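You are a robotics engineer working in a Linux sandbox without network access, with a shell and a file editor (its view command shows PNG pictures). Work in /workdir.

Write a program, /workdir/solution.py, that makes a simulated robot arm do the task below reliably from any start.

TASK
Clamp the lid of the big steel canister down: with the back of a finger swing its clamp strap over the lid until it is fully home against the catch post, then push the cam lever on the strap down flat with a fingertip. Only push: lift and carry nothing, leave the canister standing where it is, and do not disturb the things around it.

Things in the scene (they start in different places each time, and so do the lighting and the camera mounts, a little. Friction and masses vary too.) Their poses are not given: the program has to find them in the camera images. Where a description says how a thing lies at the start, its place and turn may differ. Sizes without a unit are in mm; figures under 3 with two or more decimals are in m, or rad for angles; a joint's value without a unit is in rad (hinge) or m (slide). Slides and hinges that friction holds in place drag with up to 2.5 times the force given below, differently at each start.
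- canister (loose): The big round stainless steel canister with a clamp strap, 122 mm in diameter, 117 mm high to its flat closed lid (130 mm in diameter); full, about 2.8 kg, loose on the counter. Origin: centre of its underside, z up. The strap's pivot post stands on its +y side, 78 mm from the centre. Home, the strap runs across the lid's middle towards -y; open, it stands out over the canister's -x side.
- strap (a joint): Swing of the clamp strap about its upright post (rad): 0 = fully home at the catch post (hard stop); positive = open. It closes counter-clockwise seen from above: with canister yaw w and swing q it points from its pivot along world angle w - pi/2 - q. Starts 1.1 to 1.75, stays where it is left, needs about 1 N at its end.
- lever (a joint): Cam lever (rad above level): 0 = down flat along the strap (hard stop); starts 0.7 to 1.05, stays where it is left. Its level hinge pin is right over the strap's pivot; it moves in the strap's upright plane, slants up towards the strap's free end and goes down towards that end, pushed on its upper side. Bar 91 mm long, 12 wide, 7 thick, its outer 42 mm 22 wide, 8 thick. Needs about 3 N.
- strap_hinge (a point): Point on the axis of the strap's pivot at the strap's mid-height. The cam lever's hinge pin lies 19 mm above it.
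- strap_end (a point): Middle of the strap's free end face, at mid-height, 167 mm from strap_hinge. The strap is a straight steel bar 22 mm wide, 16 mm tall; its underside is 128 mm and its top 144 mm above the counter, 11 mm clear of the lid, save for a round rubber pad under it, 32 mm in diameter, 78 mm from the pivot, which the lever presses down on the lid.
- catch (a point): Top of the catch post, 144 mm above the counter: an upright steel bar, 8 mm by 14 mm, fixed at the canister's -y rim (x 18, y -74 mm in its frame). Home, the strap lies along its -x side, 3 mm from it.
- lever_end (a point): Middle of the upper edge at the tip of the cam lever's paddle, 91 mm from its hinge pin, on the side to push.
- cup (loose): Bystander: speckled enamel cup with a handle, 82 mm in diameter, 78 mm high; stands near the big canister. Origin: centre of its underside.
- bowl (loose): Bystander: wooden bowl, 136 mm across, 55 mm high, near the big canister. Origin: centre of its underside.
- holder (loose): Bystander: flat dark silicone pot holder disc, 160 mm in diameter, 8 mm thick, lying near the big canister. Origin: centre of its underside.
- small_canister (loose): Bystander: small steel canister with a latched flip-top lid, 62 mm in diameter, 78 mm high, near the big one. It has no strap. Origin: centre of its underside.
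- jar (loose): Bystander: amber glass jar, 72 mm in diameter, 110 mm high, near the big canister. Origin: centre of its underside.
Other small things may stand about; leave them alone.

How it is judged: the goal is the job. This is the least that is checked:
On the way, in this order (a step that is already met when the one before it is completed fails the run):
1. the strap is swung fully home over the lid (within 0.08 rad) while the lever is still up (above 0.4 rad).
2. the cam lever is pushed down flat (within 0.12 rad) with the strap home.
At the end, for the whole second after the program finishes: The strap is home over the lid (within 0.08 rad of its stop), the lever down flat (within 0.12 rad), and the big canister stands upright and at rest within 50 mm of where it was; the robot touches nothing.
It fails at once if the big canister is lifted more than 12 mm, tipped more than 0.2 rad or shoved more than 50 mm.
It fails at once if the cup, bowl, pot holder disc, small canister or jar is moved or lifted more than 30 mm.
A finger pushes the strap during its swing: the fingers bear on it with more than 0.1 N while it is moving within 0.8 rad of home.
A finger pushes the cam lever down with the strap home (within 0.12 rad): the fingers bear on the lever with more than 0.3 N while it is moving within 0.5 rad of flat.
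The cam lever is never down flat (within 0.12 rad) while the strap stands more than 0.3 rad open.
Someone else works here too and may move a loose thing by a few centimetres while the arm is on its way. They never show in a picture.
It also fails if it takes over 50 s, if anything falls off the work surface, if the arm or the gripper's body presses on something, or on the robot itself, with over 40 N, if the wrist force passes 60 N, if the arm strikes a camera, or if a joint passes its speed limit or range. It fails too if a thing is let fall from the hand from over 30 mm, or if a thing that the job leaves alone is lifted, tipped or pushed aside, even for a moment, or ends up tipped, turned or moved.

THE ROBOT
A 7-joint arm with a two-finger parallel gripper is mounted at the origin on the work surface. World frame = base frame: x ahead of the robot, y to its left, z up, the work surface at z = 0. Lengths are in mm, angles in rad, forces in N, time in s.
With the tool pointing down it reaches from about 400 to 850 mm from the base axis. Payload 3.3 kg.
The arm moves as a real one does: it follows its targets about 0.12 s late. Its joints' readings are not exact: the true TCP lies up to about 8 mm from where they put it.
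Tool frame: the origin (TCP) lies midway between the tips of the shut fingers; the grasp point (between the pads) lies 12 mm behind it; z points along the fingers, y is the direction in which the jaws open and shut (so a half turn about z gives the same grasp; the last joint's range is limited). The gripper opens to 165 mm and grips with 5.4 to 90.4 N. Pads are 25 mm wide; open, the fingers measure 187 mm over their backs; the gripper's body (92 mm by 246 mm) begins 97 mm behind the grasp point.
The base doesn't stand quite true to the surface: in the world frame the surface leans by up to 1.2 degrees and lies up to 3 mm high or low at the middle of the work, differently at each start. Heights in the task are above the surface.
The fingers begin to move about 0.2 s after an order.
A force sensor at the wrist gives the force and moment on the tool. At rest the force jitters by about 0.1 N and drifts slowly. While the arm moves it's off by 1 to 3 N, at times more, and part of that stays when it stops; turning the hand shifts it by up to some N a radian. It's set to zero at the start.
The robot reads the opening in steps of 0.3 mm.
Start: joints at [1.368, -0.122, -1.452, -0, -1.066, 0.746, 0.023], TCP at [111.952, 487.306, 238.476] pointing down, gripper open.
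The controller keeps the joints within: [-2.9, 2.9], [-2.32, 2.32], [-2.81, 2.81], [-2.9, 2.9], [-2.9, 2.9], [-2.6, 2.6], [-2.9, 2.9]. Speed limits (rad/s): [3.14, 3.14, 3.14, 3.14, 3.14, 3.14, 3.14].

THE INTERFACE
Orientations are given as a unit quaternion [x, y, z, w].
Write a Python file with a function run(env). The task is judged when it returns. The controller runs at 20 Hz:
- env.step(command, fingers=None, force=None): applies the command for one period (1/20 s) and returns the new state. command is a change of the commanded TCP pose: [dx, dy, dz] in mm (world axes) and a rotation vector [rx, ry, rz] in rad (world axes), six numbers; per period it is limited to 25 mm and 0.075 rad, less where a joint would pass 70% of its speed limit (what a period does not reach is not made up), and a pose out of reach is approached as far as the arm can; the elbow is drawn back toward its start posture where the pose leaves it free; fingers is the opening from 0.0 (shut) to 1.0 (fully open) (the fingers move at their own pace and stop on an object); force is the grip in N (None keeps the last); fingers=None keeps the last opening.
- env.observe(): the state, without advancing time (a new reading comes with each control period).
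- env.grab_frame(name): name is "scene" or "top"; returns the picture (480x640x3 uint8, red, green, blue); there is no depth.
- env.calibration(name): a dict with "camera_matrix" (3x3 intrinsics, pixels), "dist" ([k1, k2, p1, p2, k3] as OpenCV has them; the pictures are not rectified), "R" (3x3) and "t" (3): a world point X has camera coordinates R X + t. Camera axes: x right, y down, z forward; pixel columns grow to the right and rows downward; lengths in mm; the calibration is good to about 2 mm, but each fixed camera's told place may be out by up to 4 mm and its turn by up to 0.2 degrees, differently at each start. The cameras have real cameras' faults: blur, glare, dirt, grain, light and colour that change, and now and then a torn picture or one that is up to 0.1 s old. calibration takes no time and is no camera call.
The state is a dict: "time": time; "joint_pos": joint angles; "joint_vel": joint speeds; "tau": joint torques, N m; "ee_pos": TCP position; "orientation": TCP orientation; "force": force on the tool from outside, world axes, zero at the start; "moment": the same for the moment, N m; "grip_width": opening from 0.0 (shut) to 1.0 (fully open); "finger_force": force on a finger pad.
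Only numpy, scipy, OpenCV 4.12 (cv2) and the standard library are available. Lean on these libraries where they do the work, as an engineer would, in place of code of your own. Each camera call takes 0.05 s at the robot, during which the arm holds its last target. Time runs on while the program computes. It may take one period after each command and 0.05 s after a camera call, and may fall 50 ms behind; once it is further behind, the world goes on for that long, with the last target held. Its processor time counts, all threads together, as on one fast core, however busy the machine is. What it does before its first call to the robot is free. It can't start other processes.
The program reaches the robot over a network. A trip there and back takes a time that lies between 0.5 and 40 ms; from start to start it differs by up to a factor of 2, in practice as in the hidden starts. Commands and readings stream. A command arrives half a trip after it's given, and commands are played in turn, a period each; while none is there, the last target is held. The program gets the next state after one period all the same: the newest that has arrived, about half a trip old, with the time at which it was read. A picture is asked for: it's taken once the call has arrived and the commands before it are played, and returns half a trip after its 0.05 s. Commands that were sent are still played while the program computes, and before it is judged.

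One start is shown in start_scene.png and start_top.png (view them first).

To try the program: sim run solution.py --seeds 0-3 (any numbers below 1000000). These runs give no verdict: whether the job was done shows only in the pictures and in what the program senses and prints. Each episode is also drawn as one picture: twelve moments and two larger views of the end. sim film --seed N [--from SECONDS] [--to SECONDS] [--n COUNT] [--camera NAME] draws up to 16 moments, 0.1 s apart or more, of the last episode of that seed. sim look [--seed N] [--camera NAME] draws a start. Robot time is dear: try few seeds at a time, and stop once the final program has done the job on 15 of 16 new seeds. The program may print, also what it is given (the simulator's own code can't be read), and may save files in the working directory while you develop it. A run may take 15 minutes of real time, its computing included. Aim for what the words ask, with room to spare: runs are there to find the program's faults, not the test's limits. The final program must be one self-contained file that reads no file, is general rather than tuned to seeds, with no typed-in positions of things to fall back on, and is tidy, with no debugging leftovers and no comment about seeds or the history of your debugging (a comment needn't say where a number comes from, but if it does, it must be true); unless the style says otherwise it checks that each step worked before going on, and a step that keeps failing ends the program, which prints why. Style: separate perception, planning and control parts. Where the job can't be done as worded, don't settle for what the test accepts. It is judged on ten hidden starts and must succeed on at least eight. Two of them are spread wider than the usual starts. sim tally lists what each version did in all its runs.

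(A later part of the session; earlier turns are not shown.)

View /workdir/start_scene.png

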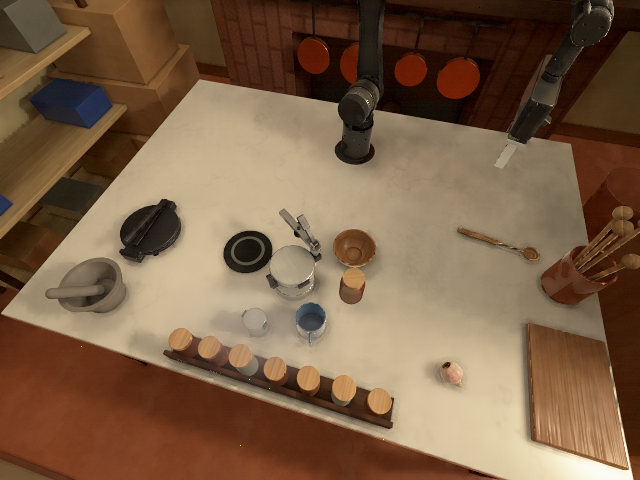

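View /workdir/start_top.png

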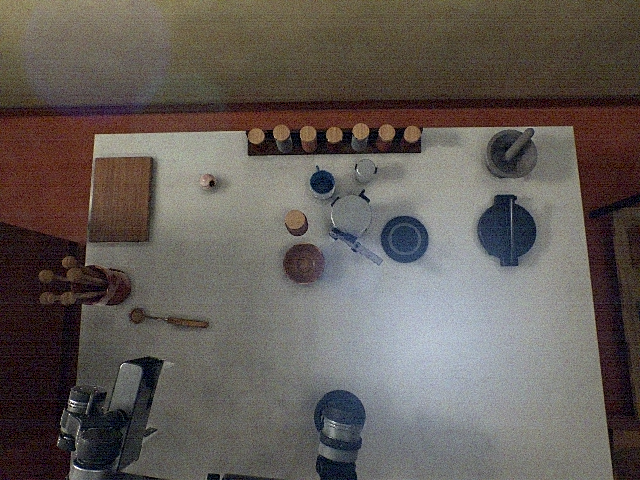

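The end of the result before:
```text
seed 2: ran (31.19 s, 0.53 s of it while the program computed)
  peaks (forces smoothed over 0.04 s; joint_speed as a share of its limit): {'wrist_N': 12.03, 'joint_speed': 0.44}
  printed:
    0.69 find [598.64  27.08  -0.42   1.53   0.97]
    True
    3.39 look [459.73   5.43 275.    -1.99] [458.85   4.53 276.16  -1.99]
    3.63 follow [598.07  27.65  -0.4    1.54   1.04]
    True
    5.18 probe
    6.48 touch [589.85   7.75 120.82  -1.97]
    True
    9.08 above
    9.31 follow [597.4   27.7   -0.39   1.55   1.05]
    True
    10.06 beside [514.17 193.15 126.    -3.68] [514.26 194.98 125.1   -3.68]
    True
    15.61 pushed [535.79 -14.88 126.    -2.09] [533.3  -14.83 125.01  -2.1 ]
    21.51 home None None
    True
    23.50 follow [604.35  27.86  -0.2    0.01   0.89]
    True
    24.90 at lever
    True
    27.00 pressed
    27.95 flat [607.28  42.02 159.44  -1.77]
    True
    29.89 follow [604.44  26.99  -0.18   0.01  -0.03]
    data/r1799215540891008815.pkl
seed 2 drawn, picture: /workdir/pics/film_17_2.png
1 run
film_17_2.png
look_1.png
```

View /workdir/pics/film_17_2.png

```bash
cd /workdir; cat > plot.py <<'E'
import pickle,sys,glob,cv2,numpy as np
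def plot(f,t0=0,t1=None,W=1900,H=420):
    L=pickle.load(open(f,'rb'));S=[r for c,r in L['steps']]
    t=np.array([s['time'] for s in S]);F=np.array([s['force'] for s in S]);t1=t1 or t[-1]
    im=np.full((H,W,3),255,np.uint8);X=lambda t:((t-t0)/(t1-t0)*W);Y=lambda v:H*.6-v*H/26
    for v in range(-10,16,2):
        cv2.line(im,(0,int(Y(v))),(W,int(Y(v))),(220,)*3 if v else (120,)*3);cv2.putText(im,str(v),(0,int(Y(v))),0,.4,(0,0,0))
    for tt,n in L['notes']:
        cv2.line(im,(int(X(tt)),0),(int(X(tt)),H),(150,)*3);cv2.putText(im,n[:10],(int(X(tt))-30,12+int(tt*20)%3*12),0,.45,(0,0,0))
    for k in range(int(t1)+1): cv2.putText(im,str(k),(int(X(k)),H-3),0,.4,(0,0,0))
    for i,c in enumerate([(0,0,255),(0,160,0),(255,0,0)]): cv2.polylines(im,[np.int32(np.c_[X(t),Y(F[:,i])])],False,c,1,cv2.LINE_AA)
    return im
if __name__=='__main__':
    n=int(sys.argv[1]);cv2.imwrite('z.png',np.vstack([plot(f) for f in sorted(glob.glob('data/r*.pkl'))[-n:]]))
E
python3 plot.py 1; python3 - <<'E'
import pickle,glob,numpy as np
np.set_printoptions(suppress=True,precision=2,linewidth=200)
L=pickle.load(open(sorted(glob.glob('data/r*.pkl'))[-1],'rb'))
cmd=L['steps'][0][1]['ee_pos'].copy()
for c,r in L['steps']:
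    cmd=cmd+c[:3];t=r['time']
    if 5<t<6.8 or 15.3<t<21.6 and int(t*20)%2 or 26.8<t<28.5: print('%.2f'%t,r['ee_pos'],cmd-r['ee_pos'],r['force'],r['moment'],r['joint_pos'],'%.1f'%r['finger_force'])
E
```

View /workdir/z.png

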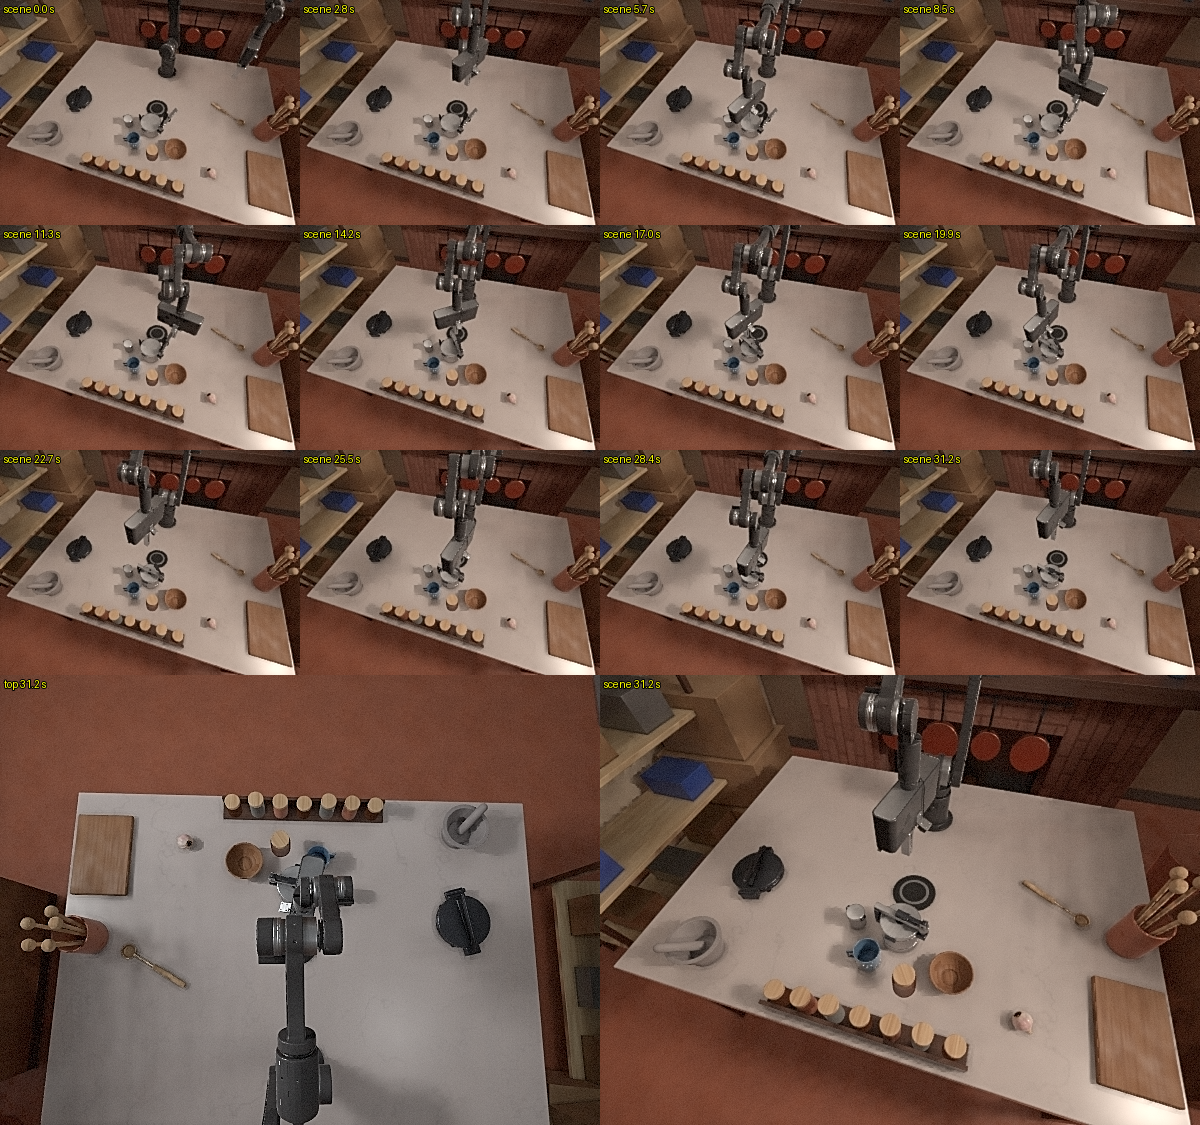

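```text
5.03 [590.75   8.47 138.39] [-0.34 -0.19 -4.55] [-0.64  0.03 -2.2 ] [-0.02 -0.02  0.  ] [ 0.03  0.11 -1.42  0.   -0.94  0.67 -1.14] 0.0
5.08 [590.61   8.42 136.56] [-0.2  -0.14 -2.72] [ 0.07 -0.23 -1.6 ] [-0.02  0.    0.  ] [ 0.03  0.11 -1.43  0.   -0.93  0.67 -1.14] 0.0
5.13 [590.74   8.38 135.96] [-0.33 -0.1  -2.11] [-0.17 -0.51 -0.39] [-0.02 -0.01  0.  ] [ 0.03  0.11 -1.43  0.   -0.93  0.67 -1.14] 0.0
5.18 [590.94   8.36 135.75] [-0.53 -0.08 -1.91] [ 0.17 -0.41 -0.28] [-0.01 -0.03  0.  ] [ 0.03  0.11 -1.43  0.   -0.93  0.67 -1.14] 0.0
5.23 [590.98   8.33 135.64] [-0.59 -0.07 -2.39] [ 0.08 -0.21  0.09] [-0.01 -0.01  0.01] [ 0.03  0.11 -1.43  0.   -0.93  0.67 -1.14] 0.0
5.28 [590.97   8.31 135.39] [-0.61 -0.07 -2.75] [ 0.05 -0.28  0.36] [-0.02 -0.02  0.  ] [ 0.03  0.11 -1.43  0.   -0.93  0.67 -1.14] 0.0
5.33 [590.89   8.28 134.92] [-0.54 -0.05 -2.88] [ 0.02 -0.16 -0.1 ] [-0.01 -0.03  0.  ] [ 0.03  0.11 -1.43  0.   -0.93  0.67 -1.14] 0.0
5.38 [590.75   8.26 134.35] [-0.43 -0.04 -2.9 ] [-0.26  0.1  -0.17] [-0.02 -0.02 -0.  ] [ 0.03  0.11 -1.43  0.   -0.93  0.67 -1.14] 0.0
5.43 [590.62   8.23 133.75] [-0.32 -0.03 -2.9 ] [-0.28  0.16  0.37] [-0.03 -0.02 -0.01] [ 0.03  0.11 -1.43  0.   -0.93  0.67 -1.14] 0.0
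5.48 [590.52   8.21 133.16] [-0.25 -0.03 -2.91] [-0.38  0.17  0.01] [-0.01 -0.02  0.01] [ 0.03  0.11 -1.43  0.   -0.93  0.66 -1.14] 0.0
5.53 [590.46   8.19 132.58] [-0.21 -0.02 -2.93] [-0.61 -0.01  0.21] [-0.02 -0.02  0.01] [ 0.03  0.11 -1.43  0.   -0.93  0.66 -1.14] 0.0
5.58 [590.41   8.17 131.98] [-0.19 -0.02 -2.93] [-0.72  0.41  0.52] [-0.02 -0.02  0.01] [ 0.03  0.11 -1.44  0.   -0.93  0.66 -1.14] 0.0
5.63 [590.36   8.15 131.33] [-0.16 -0.02 -2.88] [-0.27 -0.05  0.23] [-0.02 -0.02  0.01] [ 0.03  0.11 -1.44  0.   -0.93  0.66 -1.14] 0.0
5.68 [590.3    8.14 130.66] [-0.12 -0.02 -2.81] [ 0.3  -0.33 -0.01] [-0.02 -0.01 -0.  ] [ 0.03  0.11 -1.44  0.   -0.93  0.66 -1.14] 0.0
5.73 [590.25   8.12 130.  ] [-0.09 -0.02 -2.75] [ 0.27 -0.56  0.32] [-0.01 -0.02  0.  ] [ 0.03  0.11 -1.44  0.   -0.93  0.66 -1.14] 0.0
5.78 [590.21   8.11 129.34] [-0.07 -0.02 -2.69] [-0.04 -0.21  0.56] [-0.01 -0.02  0.01] [ 0.03  0.11 -1.44  0.   -0.93  0.66 -1.14] 0.0
5.83 [590.17   8.09 128.69] [-0.05 -0.02 -2.64] [ 0.06 -0.07  0.42] [-0.02 -0.03  0.  ] [ 0.03  0.11 -1.44  0.   -0.93  0.66 -1.14] 0.0
5.88 [590.13   8.08 128.06] [-0.04 -0.02 -2.6 ] [ 0.23 -0.86  0.31] [-0.02 -0.02  0.  ] [ 0.03  0.11 -1.44  0.   -0.93  0.66 -1.14] 0.0
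5.93 [590.1    8.04 127.43] [-0.04  0.   -2.57] [-0.4  -0.69 -0.08] [-0.01 -0.02  0.01] [ 0.03  0.11 -1.44  0.   -0.93  0.66 -1.14] 0.0
5.98 [590.08   7.97 126.81] [-0.03  0.05 -2.55] [-0.04 -0.08  0.18] [-0.02 -0.01  0.  ] [ 0.03  0.11 -1.44  0.   -0.93  0.66 -1.14] 0.0
6.03 [590.05   7.93 126.19] [-0.03  0.07 -2.54] [-0.39  0.24  0.6 ] [-0.02 -0.02 -0.01] [ 0.03  0.11 -1.44  0.   -0.93  0.66 -1.14] 0.0
6.08 [590.03   7.9  125.58] [-0.03  0.09 -2.52] [-0.44 -0.17  0.17] [-0.02 -0.01 -0.01] [ 0.03  0.11 -1.45  0.   -0.93  0.65 -1.14] 0.0
6.13 [590.     7.88 124.98] [-0.03  0.09 -2.52] [-0.07 -0.13  0.08] [-0.02 -0.02  0.  ] [ 0.03  0.11 -1.45  0.   -0.93  0.65 -1.14] 0.0
6.18 [589.98   7.86 124.37] [-0.03  0.1  -2.51] [-0.05  0.27  0.14] [-0.02 -0.03 -0.  ] [ 0.03  0.11 -1.45  0.   -0.93  0.65 -1.14] 0.0
6.23 [589.96   7.84 123.77] [-0.03  0.11 -2.51] [ 0.12 -0.24  0.11] [-0.04 -0.02 -0.01] [ 0.03  0.11 -1.45  0.   -0.93  0.65 -1.14] 0.0
6.28 [589.93   7.82 123.17] [-0.03  0.11 -2.51] [ 0.14 -0.45 -0.08] [-0.02 -0.02  0.01] [ 0.03  0.11 -1.45  0.   -0.93  0.65 -1.14] 0.0
6.33 [589.91   7.8  122.57] [-0.03  0.11 -2.51] [ 0.35 -0.23 -0.16] [-0.02 -0.03  0.  ] [ 0.03  0.11 -1.45  0.   -0.93  0.65 -1.14] 0.0
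6.38 [589.89   7.78 121.97] [-0.03  0.12 -2.51] [ 0.03 -0.25 -0.35] [-0.03 -0.03  0.02] [ 0.03  0.11 -1.45  0.   -0.93  0.65 -1.14] 0.0
6.43 [589.86   7.76 121.37] [-0.03  0.12 -2.51] [ 0.32 -0.28 -0.11] [-0.02 -0.02 -0.  ] [ 0.03  0.11 -1.45  0.   -0.93  0.65 -1.14] 0.0
6.48 [589.85   7.75 120.82] [-0.04  0.12 -2.56] [-0.25  0.04  3.8 ] [0.02 0.01 0.01] [ 0.03  0.11 -1.45  0.   -0.93  0.65 -1.14] 2.6
6.53 [589.86   7.74 120.79] [-0.05  0.11 -0.78] [ 0.1  -0.42  5.22] [ 0.03  0.01 -0.  ] [ 0.03  0.11 -1.45  0.   -0.93  0.65 -1.14] 2.9
6.58 [589.87   7.72 120.81] [-0.08  0.11  2.71] [-0.12 -0.37  4.49] [ 0.02  0.   -0.  ] [ 0.03  0.11 -1.45 -0.   -0.93  0.65 -1.14] 2.5
6.63 [589.88   7.72 120.93] [-0.13  0.07  7.83] [-0.59 -0.47  0.2 ] [-0.01  0.02  0.01] [ 0.03  0.11 -1.45 -0.   -0.93  0.65 -1.14] 0.4
6.68 [589.27   7.67 122.35] [ 0.44  0.08 13.41] [-0.2   0.02 -2.77] [-0.01 -0.03  0.01] [ 0.03  0.11 -1.45 -0.   -0.93  0.65 -1.14] 0.0
6.73 [588.31   7.58 126.24] [ 1.36  0.11 18.28] [ 1.39  0.3  -2.96] [-0.02 -0.01 -0.  ] [ 0.03  0.11 -1.44 -0.   -0.93  0.66 -1.14] 0.0
6.78 [588.06   7.51 132.8 ] [ 1.55  0.11 22.21] [ 0.84  0.3  -2.59] [-0.02 -0.01  0.  ] [ 0.03  0.11 -1.43 -0.   -0.93  0.67 -1.14] 0.0
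15.36 [527.44 -11.1  128.03] [ 7.9  -3.4   0.58] [-1.74  0.76  0.81] [-0.05  0.23 -0.02] [ 0.   -0.04 -1.59  0.   -0.98  0.62 -1.01] 0.4
15.46 [530.63 -13.59 128.06] [ 5.22 -1.34  0.55] [-1.4  -0.46  0.07] [-0.05  0.2  -0.01] [-0.   -0.03 -1.58  0.   -0.98  0.62 -1.04] 0.4
15.56 [532.77 -14.8  128.54] [ 3.08 -0.13  0.07] [-1.28 -0.22 -0.25] [-0.03  0.16 -0.01] [-0.01 -0.03 -1.58  0.   -0.98  0.62 -1.05] 0.4
15.66 [533.69 -14.58 129.1 ] [ 2.63 -0.46 -0.36] [-1.12 -0.14 -0.21] [-0.04  0.22 -0.01] [-0.01 -0.02 -1.57  0.   -0.98  0.62 -1.05] 0.4
15.76 [534.9  -14.68 129.58] [ 2.35 -0.61 -0.6 ] [-1.29  0.48  0.01] [-0.02  0.22 -0.02] [-0.01 -0.02 -1.57  0.   -0.98  0.62 -1.06] 0.4
15.86 [536.49 -14.99 130.03] [ 1.7  -0.55 -0.78] [-1.19  0.    0.01] [-0.04  0.22 -0.01] [-0.01 -0.02 -1.57  0.   -0.97  0.62 -1.06] 0.4
15.96 [537.99 -15.34 130.37] [ 1.14 -0.45 -0.87] [-0.58 -0.09  0.11] [-0.05  0.23 -0.02] [-0.01 -0.02 -1.57  0.   -0.97  0.62 -1.06] 0.4
16.06 [539.13 -15.67 130.65] [ 0.68 -0.46 -1.05] [-1.13  0.05 -0.06] [-0.03  0.22 -0.02] [-0.01 -0.02 -1.56  0.   -0.97  0.62 -1.07] 0.4
16.16 [539.81 -16.05 130.75] [ 0.53 -0.49 -1.16] [-1.47 -0.1  -0.66] [-0.02  0.22 -0.01] [-0.01 -0.01 -1.56  0.   -0.97  0.62 -1.07] 0.4
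16.26 [540.32 -16.47 130.76] [ 0.55 -0.48 -1.16] [-0.94 -0.2  -0.78] [-0.01  0.21 -0.01] [-0.01 -0.01 -1.56  0.   -0.97  0.62 -1.08] 0.4
16.36 [540.83 -16.88 130.77] [ 0.56 -0.47 -1.17] [-0.69 -0.19 -0.49] [-0.    0.2  -0.01] [-0.01 -0.01 -1.56  0.   -0.97  0.62 -1.08] 0.4
16.46 [541.4  -17.32 130.79] [ 0.53 -0.43 -1.19] [-0.95 -0.09 -1.12] [ 0.03  0.19 -0.01] [-0.01 -0.01 -1.56  0.   -0.97  0.62 -1.09] 0.4
16.56 [541.95 -17.75 130.82] [ 0.51 -0.4  -1.22] [-0.7  -0.34 -0.73] [ 0.05  0.19 -0.  ] [-0.01 -0.01 -1.56  0.   -0.97  0.62 -1.09] 0.4
16.66 [542.48 -18.16 130.83] [ 0.52 -0.38 -1.23] [-0.68  0.17 -1.08] [ 0.06  0.17 -0.01] [-0.01 -0.01 -1.55  0.   -0.97  0.62 -1.1 ] 0.4
16.76 [543.02 -18.57 130.84] [ 0.52 -0.36 -1.25] [-1.29 -0.31 -0.69] [ 0.06  0.15 -0.01] [-0.01 -0.01 -1.55  0.   -0.97  0.62 -1.1 ] 0.4
16.86 [543.54 -18.98 130.85] [ 0.53 -0.35 -1.25] [-0.96 -0.19 -0.79] [ 0.07  0.17 -0.01] [-0.01 -0.   -1.55  0.   -0.97  0.63 -1.11] 0.4
16.96 [544.08 -19.39 130.85] [ 0.53 -0.33 -1.26] [-0.71  0.25 -0.8 ] [ 0.08  0.15 -0.02] [-0.01 -0.   -1.55  0.   -0.97  0.63 -1.11] 0.4
17.06 [544.62 -19.79 130.86] [ 0.54 -0.31 -1.26] [-0.51  0.37 -0.87] [ 0.08  0.15 -0.01] [-0.02 -0.   -1.55  0.   -0.97  0.63 -1.12] 0.4
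17.16 [545.15 -20.19 130.86] [ 0.55 -0.3  -1.26] [-1.42  0.19 -0.7 ] [ 0.09  0.14 -0.  ] [-0.02 -0.   -1.55  0.   -0.97  0.63 -1.12] 0.4
17.26 [545.69 -20.58 130.86] [ 0.56 -0.28 -1.26] [-0.75  0.45 -0.93] [ 0.08  0.15 -0.  ] [-0.02  0.   -1.55  0.   -0.97  0.63 -1.13] 0.4
17.36 [546.23 -20.97 130.86] [ 0.57 -0.27 -1.26] [-0.95  0.81 -0.82] [ 0.09  0.14 -0.01] [-0.02  0.   -1.54  0.   -0.97  0.63 -1.13] 0.4
17.46 [546.76 -21.36 130.86] [ 0.58 -0.25 -1.26] [-0.83  0.23 -1.51] [ 0.09  0.14 -0.01] [-0.02  0.   -1.54  0.   -0.97  0.63 -1.14] 0.4
17.56 [547.31 -21.75 130.86] [ 0.59 -0.24 -1.26] [-0.49  0.48 -0.78] [ 0.09  0.15 -0.01] [-0.02  0.01 -1.54  0.   -0.97  0.63 -1.14] 0.4
17.66 [547.85 -22.13 130.86] [ 0.6  -0.23 -1.26] [-1.01  0.01 -0.87] [ 0.09  0.15 -0.  ] [-0.02  0.01 -1.54 -0.   -0.97  0.63 -1.15] 0.4
17.76 [548.4  -22.51 130.85] [ 0.61 -0.21 -1.26] [-0.87  0.01 -1.3 ] [ 0.08  0.15 -0.01] [-0.02  0.01 -1.54 -0.   -0.97  0.63 -1.15] 0.4
17.86 [548.95 -22.89 130.85] [ 0.61 -0.2  -1.26] [-1.1   0.44 -0.39] [ 0.07  0.15 -0.02] [-0.02  0.01 -1.54 -0.   -0.96  0.63 -1.16] 0.4
17.96 [549.5  -23.27 130.85] [ 0.62 -0.19 -1.26] [-1.04  0.06 -0.9 ] [ 0.07  0.16 -0.  ] [-0.02  0.01 -1.54 -0.   -0.96  0.63 -1.16] 0.4
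18.06 [550.05 -23.64 130.85] [ 0.63 -0.18 -1.26] [-0.71  0.01 -0.48] [ 0.07  0.17 -0.02] [-0.02  0.01 -1.54 -0.   -0.96  0.63 -1.17] 0.4
18.16 [550.6  -24.01 130.85] [ 0.64 -0.17 -1.26] [-0.4   0.02 -0.58] [ 0.05  0.16 -0.  ] [-0.02  0.01 -1.53 -0.   -0.96  0.63 -1.17] 0.4
18.26 [551.16 -24.38 130.85] [ 0.65 -0.15 -1.25] [-0.4   0.38 -0.04] [ 0.05  0.17 -0.01] [-0.02  0.02 -1.53 -0.   -0.96  0.63 -1.18] 0.4
18.36 [551.72 -24.74 130.85] [ 0.65 -0.14 -1.25] [-0.75  0.14 -0.23] [ 0.04  0.18 -0.01] [-0.02  0.02 -1.53 -0.   -0.96  0.63 -1.19] 0.4
18.46 [552.27 -25.1  130.85] [ 0.66 -0.13 -1.25] [-0.82  0.41 -0.28] [ 0.03  0.18 -0.01] [-0.02  0.02 -1.53 -0.   -0.96  0.63 -1.19] 0.4
18.56 [552.37 -25.28 130.81] [ 1.13 -0.3  -1.21] [-2.01  1.81 -0.04] [ 0.34  0.4  -0.02] [-0.02  0.02 -1.53  0.   -0.96  0.63 -1.2 ] 1.1
18.66 [552.85 -25.61 130.81] [ 1.22 -0.32 -1.21] [-1.97  0.67  0.25] [ 0.18  0.43 -0.02] [-0.03  0.02 -1.53 -0.   -0.96  0.63 -1.2 ] 1.1
18.76 [553.51 -26.03 130.81] [ 1.13 -0.24 -1.22] [-2.1   0.91  0.19] [ 0.14  0.46 -0.03] [-0.03  0.02 -1.53 -0.   -0.96  0.63 -1.21] 1.1
18.86 [554.2  -26.44 130.82] [ 1.01 -0.17 -1.22] [-1.89  0.86  0.12] [ 0.1   0.48 -0.02] [-0.03  0.02 -1.52 -0.   -0.96  0.63 -1.21] 1.1
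18.96 [554.85 -26.82 130.81] [ 0.93 -0.12 -1.22] [-2.08  0.98  0.18] [ 0.09  0.48 -0.02] [-0.03  0.03 -1.52 -0.   -0.96  0.63 -1.22] 1.1
19.06 [555.47 -27.17 130.82] [ 0.9  -0.11 -1.22] [-2.71  0.46  0.17] [ 0.09  0.52 -0.02] [-0.03  0.03 -1.52 -0.   -0.96  0.63 -1.22] 1.2
19.16 [556.06 -27.51 130.82] [ 0.88 -0.11 -1.22] [-2.69  0.68  0.39] [ 0.08  0.54 -0.  ] [-0.03  0.03 -1.52 -0.   -0.96  0.64 -1.23] 1.2
19.26 [556.66 -27.83 130.82] [ 0.86 -0.11 -1.22] [-2.78  0.08  0.4 ] [0.07 0.56 0.01] [-0.03  0.03 -1.52 -0.   -0.96  0.64 -1.23] 1.2
19.36 [557.26 -28.17 130.82] [ 0.83 -0.1  -1.22] [-2.56  0.3  -0.01] [ 0.04  0.57 -0.01] [-0.03  0.03 -1.52 -0.   -0.96  0.64 -1.24] 1.2
19.46 [557.9  -28.48 130.82] [ 0.78 -0.11 -1.22] [-2.39  0.36 -0.05] [ 0.07  0.58 -0.01] [-0.03  0.03 -1.52 -0.   -0.96  0.64 -1.24] 1.3
19.56 [558.5  -28.78 130.82] [ 0.76 -0.13 -1.22] [-2.49  0.38 -0.11] [0.08 0.58 0.  ] [-0.03  0.03 -1.51 -0.   -0.96  0.64 -1.25] 1.3
19.66 [559.11 -29.09 130.82] [ 0.73 -0.14 -1.22] [-2.49  0.36  0.13] [0.09 0.58 0.01] [-0.03  0.04 -1.51 -0.   -0.96  0.64 -1.25] 1.3
19.76 [559.73 -29.4  130.82] [ 0.7  -0.15 -1.22] [-2.62  0.12  0.42] [0.09 0.58 0.01] [-0.03  0.04 -1.51 -0.   -0.96  0.64 -1.26] 1.3
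19.86 [560.34 -29.71 130.82] [ 0.68 -0.15 -1.22] [-2.9   0.21 -0.05] [0.11 0.57 0.02] [-0.03  0.04 -1.51 -0.   -0.95  0.64 -1.26] 1.3
19.96 [560.95 -30.02 130.82] [ 0.66 -0.15 -1.22] [-2.49  0.83 -0.35] [0.11 0.57 0.02] [-0.03  0.04 -1.51 -0.   -0.95  0.64 -1.27] 1.3
20.06 [561.55 -30.33 130.82] [ 0.65 -0.15 -1.22] [-2.69  0.57  0.04] [0.12 0.57 0.03] [-0.03  0.04 -1.51 -0.   -0.95  0.64 -1.27] 1.3
20.16 [562.14 -30.64 130.82] [ 0.65 -0.15 -1.22] [-2.57  0.52  0.05] [0.12 0.56 0.02] [-0.03  0.04 -1.51 -0.   -0.95  0.64 -1.28] 1.3
20.26 [562.74 -30.95 130.82] [ 0.64 -0.14 -1.23] [-2.51  0.67 -0.13] [0.13 0.56 0.02] [-0.03  0.04 -1.5  -0.   -0.95  0.64 -1.28] 1.3
20.36 [563.33 -31.25 130.83] [ 0.64 -0.14 -1.23] [-2.67  0.33 -0.21] [0.12 0.56 0.02] [-0.03  0.05 -1.5  -0.   -0.95  0.64 -1.29] 1.3
20.46 [563.92 -31.56 130.83] [ 0.65 -0.13 -1.23] [-2.62  0.79  0.13] [0.13 0.56 0.02] [-0.04  0.05 -1.5  -0.   -0.95  0.64 -1.29] 1.3
20.56 [564.52 -31.86 130.83] [ 0.65 -0.12 -1.23] [-2.38  0.59 -0.12] [0.14 0.55 0.02] [-0.04  0.05 -1.5  -0.   -0.95  0.64 -1.3 ] 1.3
20.66 [565.11 -32.16 130.83] [ 0.66 -0.12 -1.23] [-2.35  0.85  0.11] [0.14 0.55 0.02] [-0.04  0.05 -1.5  -0.   -0.95  0.64 -1.3 ] 1.3
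20.76 [565.7  -32.45 130.83] [ 0.66 -0.11 -1.24] [-2.43  0.85  0.11] [0.14 0.56 0.04] [-0.04  0.05 -1.5  -0.   -0.95  0.64 -1.31] 1.3
20.86 [566.3  -32.74 130.83] [ 0.67 -0.1  -1.23] [-2.65  0.11 -0.26] [0.14 0.55 0.03] [-0.04  0.05 -1.49 -0.   -0.95  0.64 -1.31] 1.3
20.96 [566.9  -33.04 130.83] [ 0.67 -0.1  -1.24] [-2.2   0.18  0.04] [0.13 0.56 0.02] [-0.04  0.06 -1.49 -0.   -0.95  0.64 -1.32] 1.3
21.06 [567.5  -33.32 130.83] [ 0.67 -0.09 -1.24] [-2.47  1.11  0.08] [0.13 0.55 0.02] [-0.04  0.06 -1.49 -0.   -0.95  0.64 -1.32] 1.3
21.16 [568.1  -33.61 130.84] [ 0.67 -0.09 -1.24] [-2.71  0.69 -0.4 ] [0.13 0.55 0.03] [-0.04  0.06 -1.49 -0.   -0.95  0.64 -1.33] 1.3
21.26 [568.71 -33.88 130.84] [ 0.68 -0.08 -1.24] [-2.97  1.15 -0.13] [0.13 0.56 0.03] [-0.04  0.06 -1.49 -0.   -0.95  0.65 -1.33] 1.3
21.36 [569.31 -34.16 130.84] [ 0.67 -0.08 -1.24] [-2.81  0.79  0.16] [0.12 0.55 0.02] [-0.04  0.06 -1.49 -0.   -0.95  0.65 -1.34] 1.3
21.46 [569.92 -34.44 130.84] [ 0.68 -0.08 -1.24] [-2.6   0.39 -0.13] [0.13 0.57 0.02] [-0.04  0.06 -1.49 -0.   -0.95  0.65 -1.34] 1.3
21.56 [570.53 -34.7  130.84] [ 0.36  0.06 -1.24] [-2.54  0.48 -0.12] [0.12 0.56 0.01] [-0.04  0.06 -1.48 -0.   -0.95  0.65 -1.35] 1.3
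26.85 [606.85  41.41 174.05] [ 0.5   0.7  -2.51] [-0.06 -2.67  2.48] [-0.58 -0.05  0.  ] [ 0.09  0.15 -1.32 -0.   -0.93  0.74 -1.28] 1.3
26.90 [606.83  41.39 173.22] [ 0.52  0.71 -1.68] [-0.11 -2.64  2.48] [-0.6  -0.02 -0.  ] [ 0.09  0.15 -1.32 -0.   -0.93  0.74 -1.28] 1.2
26.95 [606.82  41.39 172.94] [ 0.53  0.71 -1.4 ] [-0.27 -2.61  2.78] [-0.61 -0.01 -0.  ] [ 0.09  0.15 -1.32 -0.   -0.93  0.74 -1.28] 1.2
27.00 [606.82  41.39 172.91] [ 0.54  0.71 -1.37] [-0.27 -2.44  2.78] [-0.6  -0.02 -0.01] [ 0.09  0.15 -1.32 -0.   -0.93  0.74 -1.28] 1.2
27.05 [606.82  41.4  172.91] [ 0.56  0.74 -1.97] [-0.16 -2.23  2.78] [-0.56 -0.01  0.01] [ 0.09  0.15 -1.32 -0.   -0.93  0.74 -1.28] 1.2
27.10 [606.81  41.39 172.83] [ 0.59  0.79 -2.48] [-0.07 -2.15  3.09] [-0.59 -0.02 -0.  ] [ 0.09  0.15 -1.32 -0.   -0.93  0.74 -1.28] 1.2
27.15 [606.8   41.38 172.51] [ 0.63  0.85 -2.77] [-0.01 -2.57  2.8 ] [-0.61 -0.02  0.01] [ 0.09  0.15 -1.32 -0.   -0.93  0.74 -1.28] 1.2
27.20 [606.79  41.38 172.07] [ 0.66  0.88 -2.92] [ 0.08 -2.47  2.52] [-0.61 -0.02  0.  ] [ 0.09  0.15 -1.32 -0.   -0.93  0.74 -1.28] 1.2
27.25 [606.78  41.31 171.59] [ 0.7   1.   -3.03] [ 0.19 -2.48  2.54] [-0.63 -0.02 -0.  ] [ 0.09  0.15 -1.33 -0.   -0.93  0.74 -1.28] 1.2
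27.30 [606.76  41.23 171.08] [ 0.74  1.12 -3.13] [-0.06 -2.54  2.83] [-0.64 -0.02 -0.  ] [ 0.09  0.15 -1.33 -0.   -0.93  0.74 -1.28] 1.2
27.35 [606.75  41.15 170.58] [ 0.77  1.23 -3.23] [-0.53 -2.37  2.72] [-0.64 -0.01  0.  ] [ 0.09  0.15 -1.33 -0.   -0.93  0.74 -1.28] 1.2
27.40 [606.77  41.18 170.05] [ 0.77  1.24 -3.29] [-0.84 -2.41  2.88] [-0.62  0.06 -0.  ] [ 0.09  0.15 -1.33 -0.   -0.93  0.74 -1.28] 1.3
27.45 [606.82  41.39 169.51] [ 0.75  1.08 -3.34] [-1.03 -2.69  2.45] [-0.59  0.07 -0.  ] [ 0.09  0.15 -1.33 -0.   -0.93  0.74 -1.28] 1.3
27.50 [606.9   41.69 168.99] [ 0.69  0.82 -3.42] [-0.43 -2.15  2.69] [-0.53  0.11 -0.  ] [ 0.09  0.15 -1.33 -0.   -0.93  0.73 -1.28] 1.3
27.55 [606.91  41.67 168.46] [ 0.71  0.88 -3.49] [-1.06 -2.85  2.96] [-0.62  0.15 -0.01] [ 0.09  0.15 -1.33 -0.   -0.93  0.73 -1.28] 1.3
27.60 [606.95  41.7  167.82] [ 0.69  0.89 -3.44] [-1.22 -3.08  2.7 ] [-0.59  0.19 -0.01] [ 0.09  0.15 -1.33 -0.   -0.93  0.73 -1.28] 1.3
27.65 [607.02  41.81 167.08] [ 0.64  0.83 -3.31] [-1.37 -2.59  2.74] [-0.55  0.19 -0.01] [ 0.09  0.15 -1.33 -0.   -0.93  0.73 -1.28] 1.3
27.70 [607.1   41.92 166.33] [ 0.59  0.75 -3.15] [-0.89 -2.24  2.91] [-0.56  0.22 -0.02] [ 0.09  0.15 -1.33 -0.   -0.93  0.73 -1.28] 1.3
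27.75 [607.17  42.03 165.58] [ 0.54  0.69 -3.  ] [-1.07 -1.75  2.86] [-0.6   0.23 -0.02] [ 0.09  0.15 -1.34 -0.   -0.93  0.73 -1.28] 1.3
27.80 [607.23  42.11 164.85] [ 0.51  0.64 -2.87] [-0.67 -2.99  2.95] [-0.66  0.25 -0.01] [ 0.09  0.15 -1.34 -0.   -0.93  0.73 -1.28] 1.5
27.85 [607.24  42.08 164.21] [ 0.52  0.71 -2.82] [-1.88 -2.99  3.52] [-0.62  0.3   0.  ] [ 0.09  0.15 -1.34 -0.   -0.93  0.73 -1.28] 1.8
27.90 [607.26  42.06 163.6 ] [ 0.5   0.73 -2.81] [-1.57 -2.63  4.02] [-0.62  0.33 -0.  ] [ 0.09  0.15 -1.34 -0.   -0.93  0.73 -1.28] 1.8
27.95 [607.28  42.02 163.26] [ 0.47  0.77 -3.07] [-2.58 -2.51  8.03] [-0.58  0.55  0.01] [ 0.09  0.15 -1.34 -0.   -0.93  0.73 -1.28] 4.0
28.00 [607.3   42.02 163.16] [ 0.46  0.77 -2.97] [-2.92 -2.51 10.41] [-0.56  0.67  0.01] [ 0.09  0.15 -1.34 -0.   -0.93  0.73 -1.28] 5.4
28.05 [607.31  42.01 163.13] [ 0.45  0.78 -2.95] [-3.5  -2.7  11.11] [-0.57  0.73  0.  ] [ 0.09  0.15 -1.34 -0.   -0.93  0.73 -1.28] 5.7
28.10 [607.31  42.01 163.13] [ 0.44  0.78 -2.94] [-3.48 -2.57 11.43] [-0.55  0.77  0.01] [ 0.09  0.15 -1.34 -0.   -0.93  0.73 -1.28] 5.6
28.15 [607.32  42.01 163.13] [ 0.44  0.78 -2.95] [-3.53 -2.57 11.22] [-0.56  0.8   0.01] [ 0.09  0.15 -1.34 -0.   -0.93  0.73 -1.28] 5.6
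28.20 [607.32  42.01 163.13] [ 0.44  0.78 -1.2 ] [-3.53 -2.58 11.32] [-0.56  0.8   0.  ] [ 0.09  0.15 -1.34 -0.   -0.93  0.73 -1.28] 5.6
28.25 [607.32  42.01 163.13] [0.44 0.78 2.31] [-3.46 -2.7  11.23] [-0.57  0.8   0.01] [ 0.09  0.15 -1.34 -0.   -0.93  0.73 -1.28] 5.6
28.30 [607.29  42.05 163.39] [0.47 0.74 7.29] [-2.34 -2.92  2.9 ] [-0.62  0.48  0.01] [ 0.09  0.15 -1.34 -0.   -0.93  0.73 -1.28] 1.6
28.35 [608.04  43.53 164.79] [-0.29 -0.74 12.9 ] [-0.35 -0.81 -1.02] [-0.04  0.01  0.  ] [ 0.09  0.15 -1.33  0.   -0.93  0.73 -1.28] 0.0
28.40 [608.96  45.13 168.97] [-1.21 -2.34 17.46] [ 2.23  0.29 -1.14] [-0.03 -0.13 -0.01] [ 0.09  0.15 -1.33  0.   -0.93  0.73 -1.28] 0.0
28.45 [608.3   46.52 175.47] [-0.54 -3.73 21.47] [ 0.79  2.98 -1.74] [0.25 0.01 0.  ] [ 0.09  0.15 -1.31  0.   -0.93  0.74 -1.28] 0.0
```

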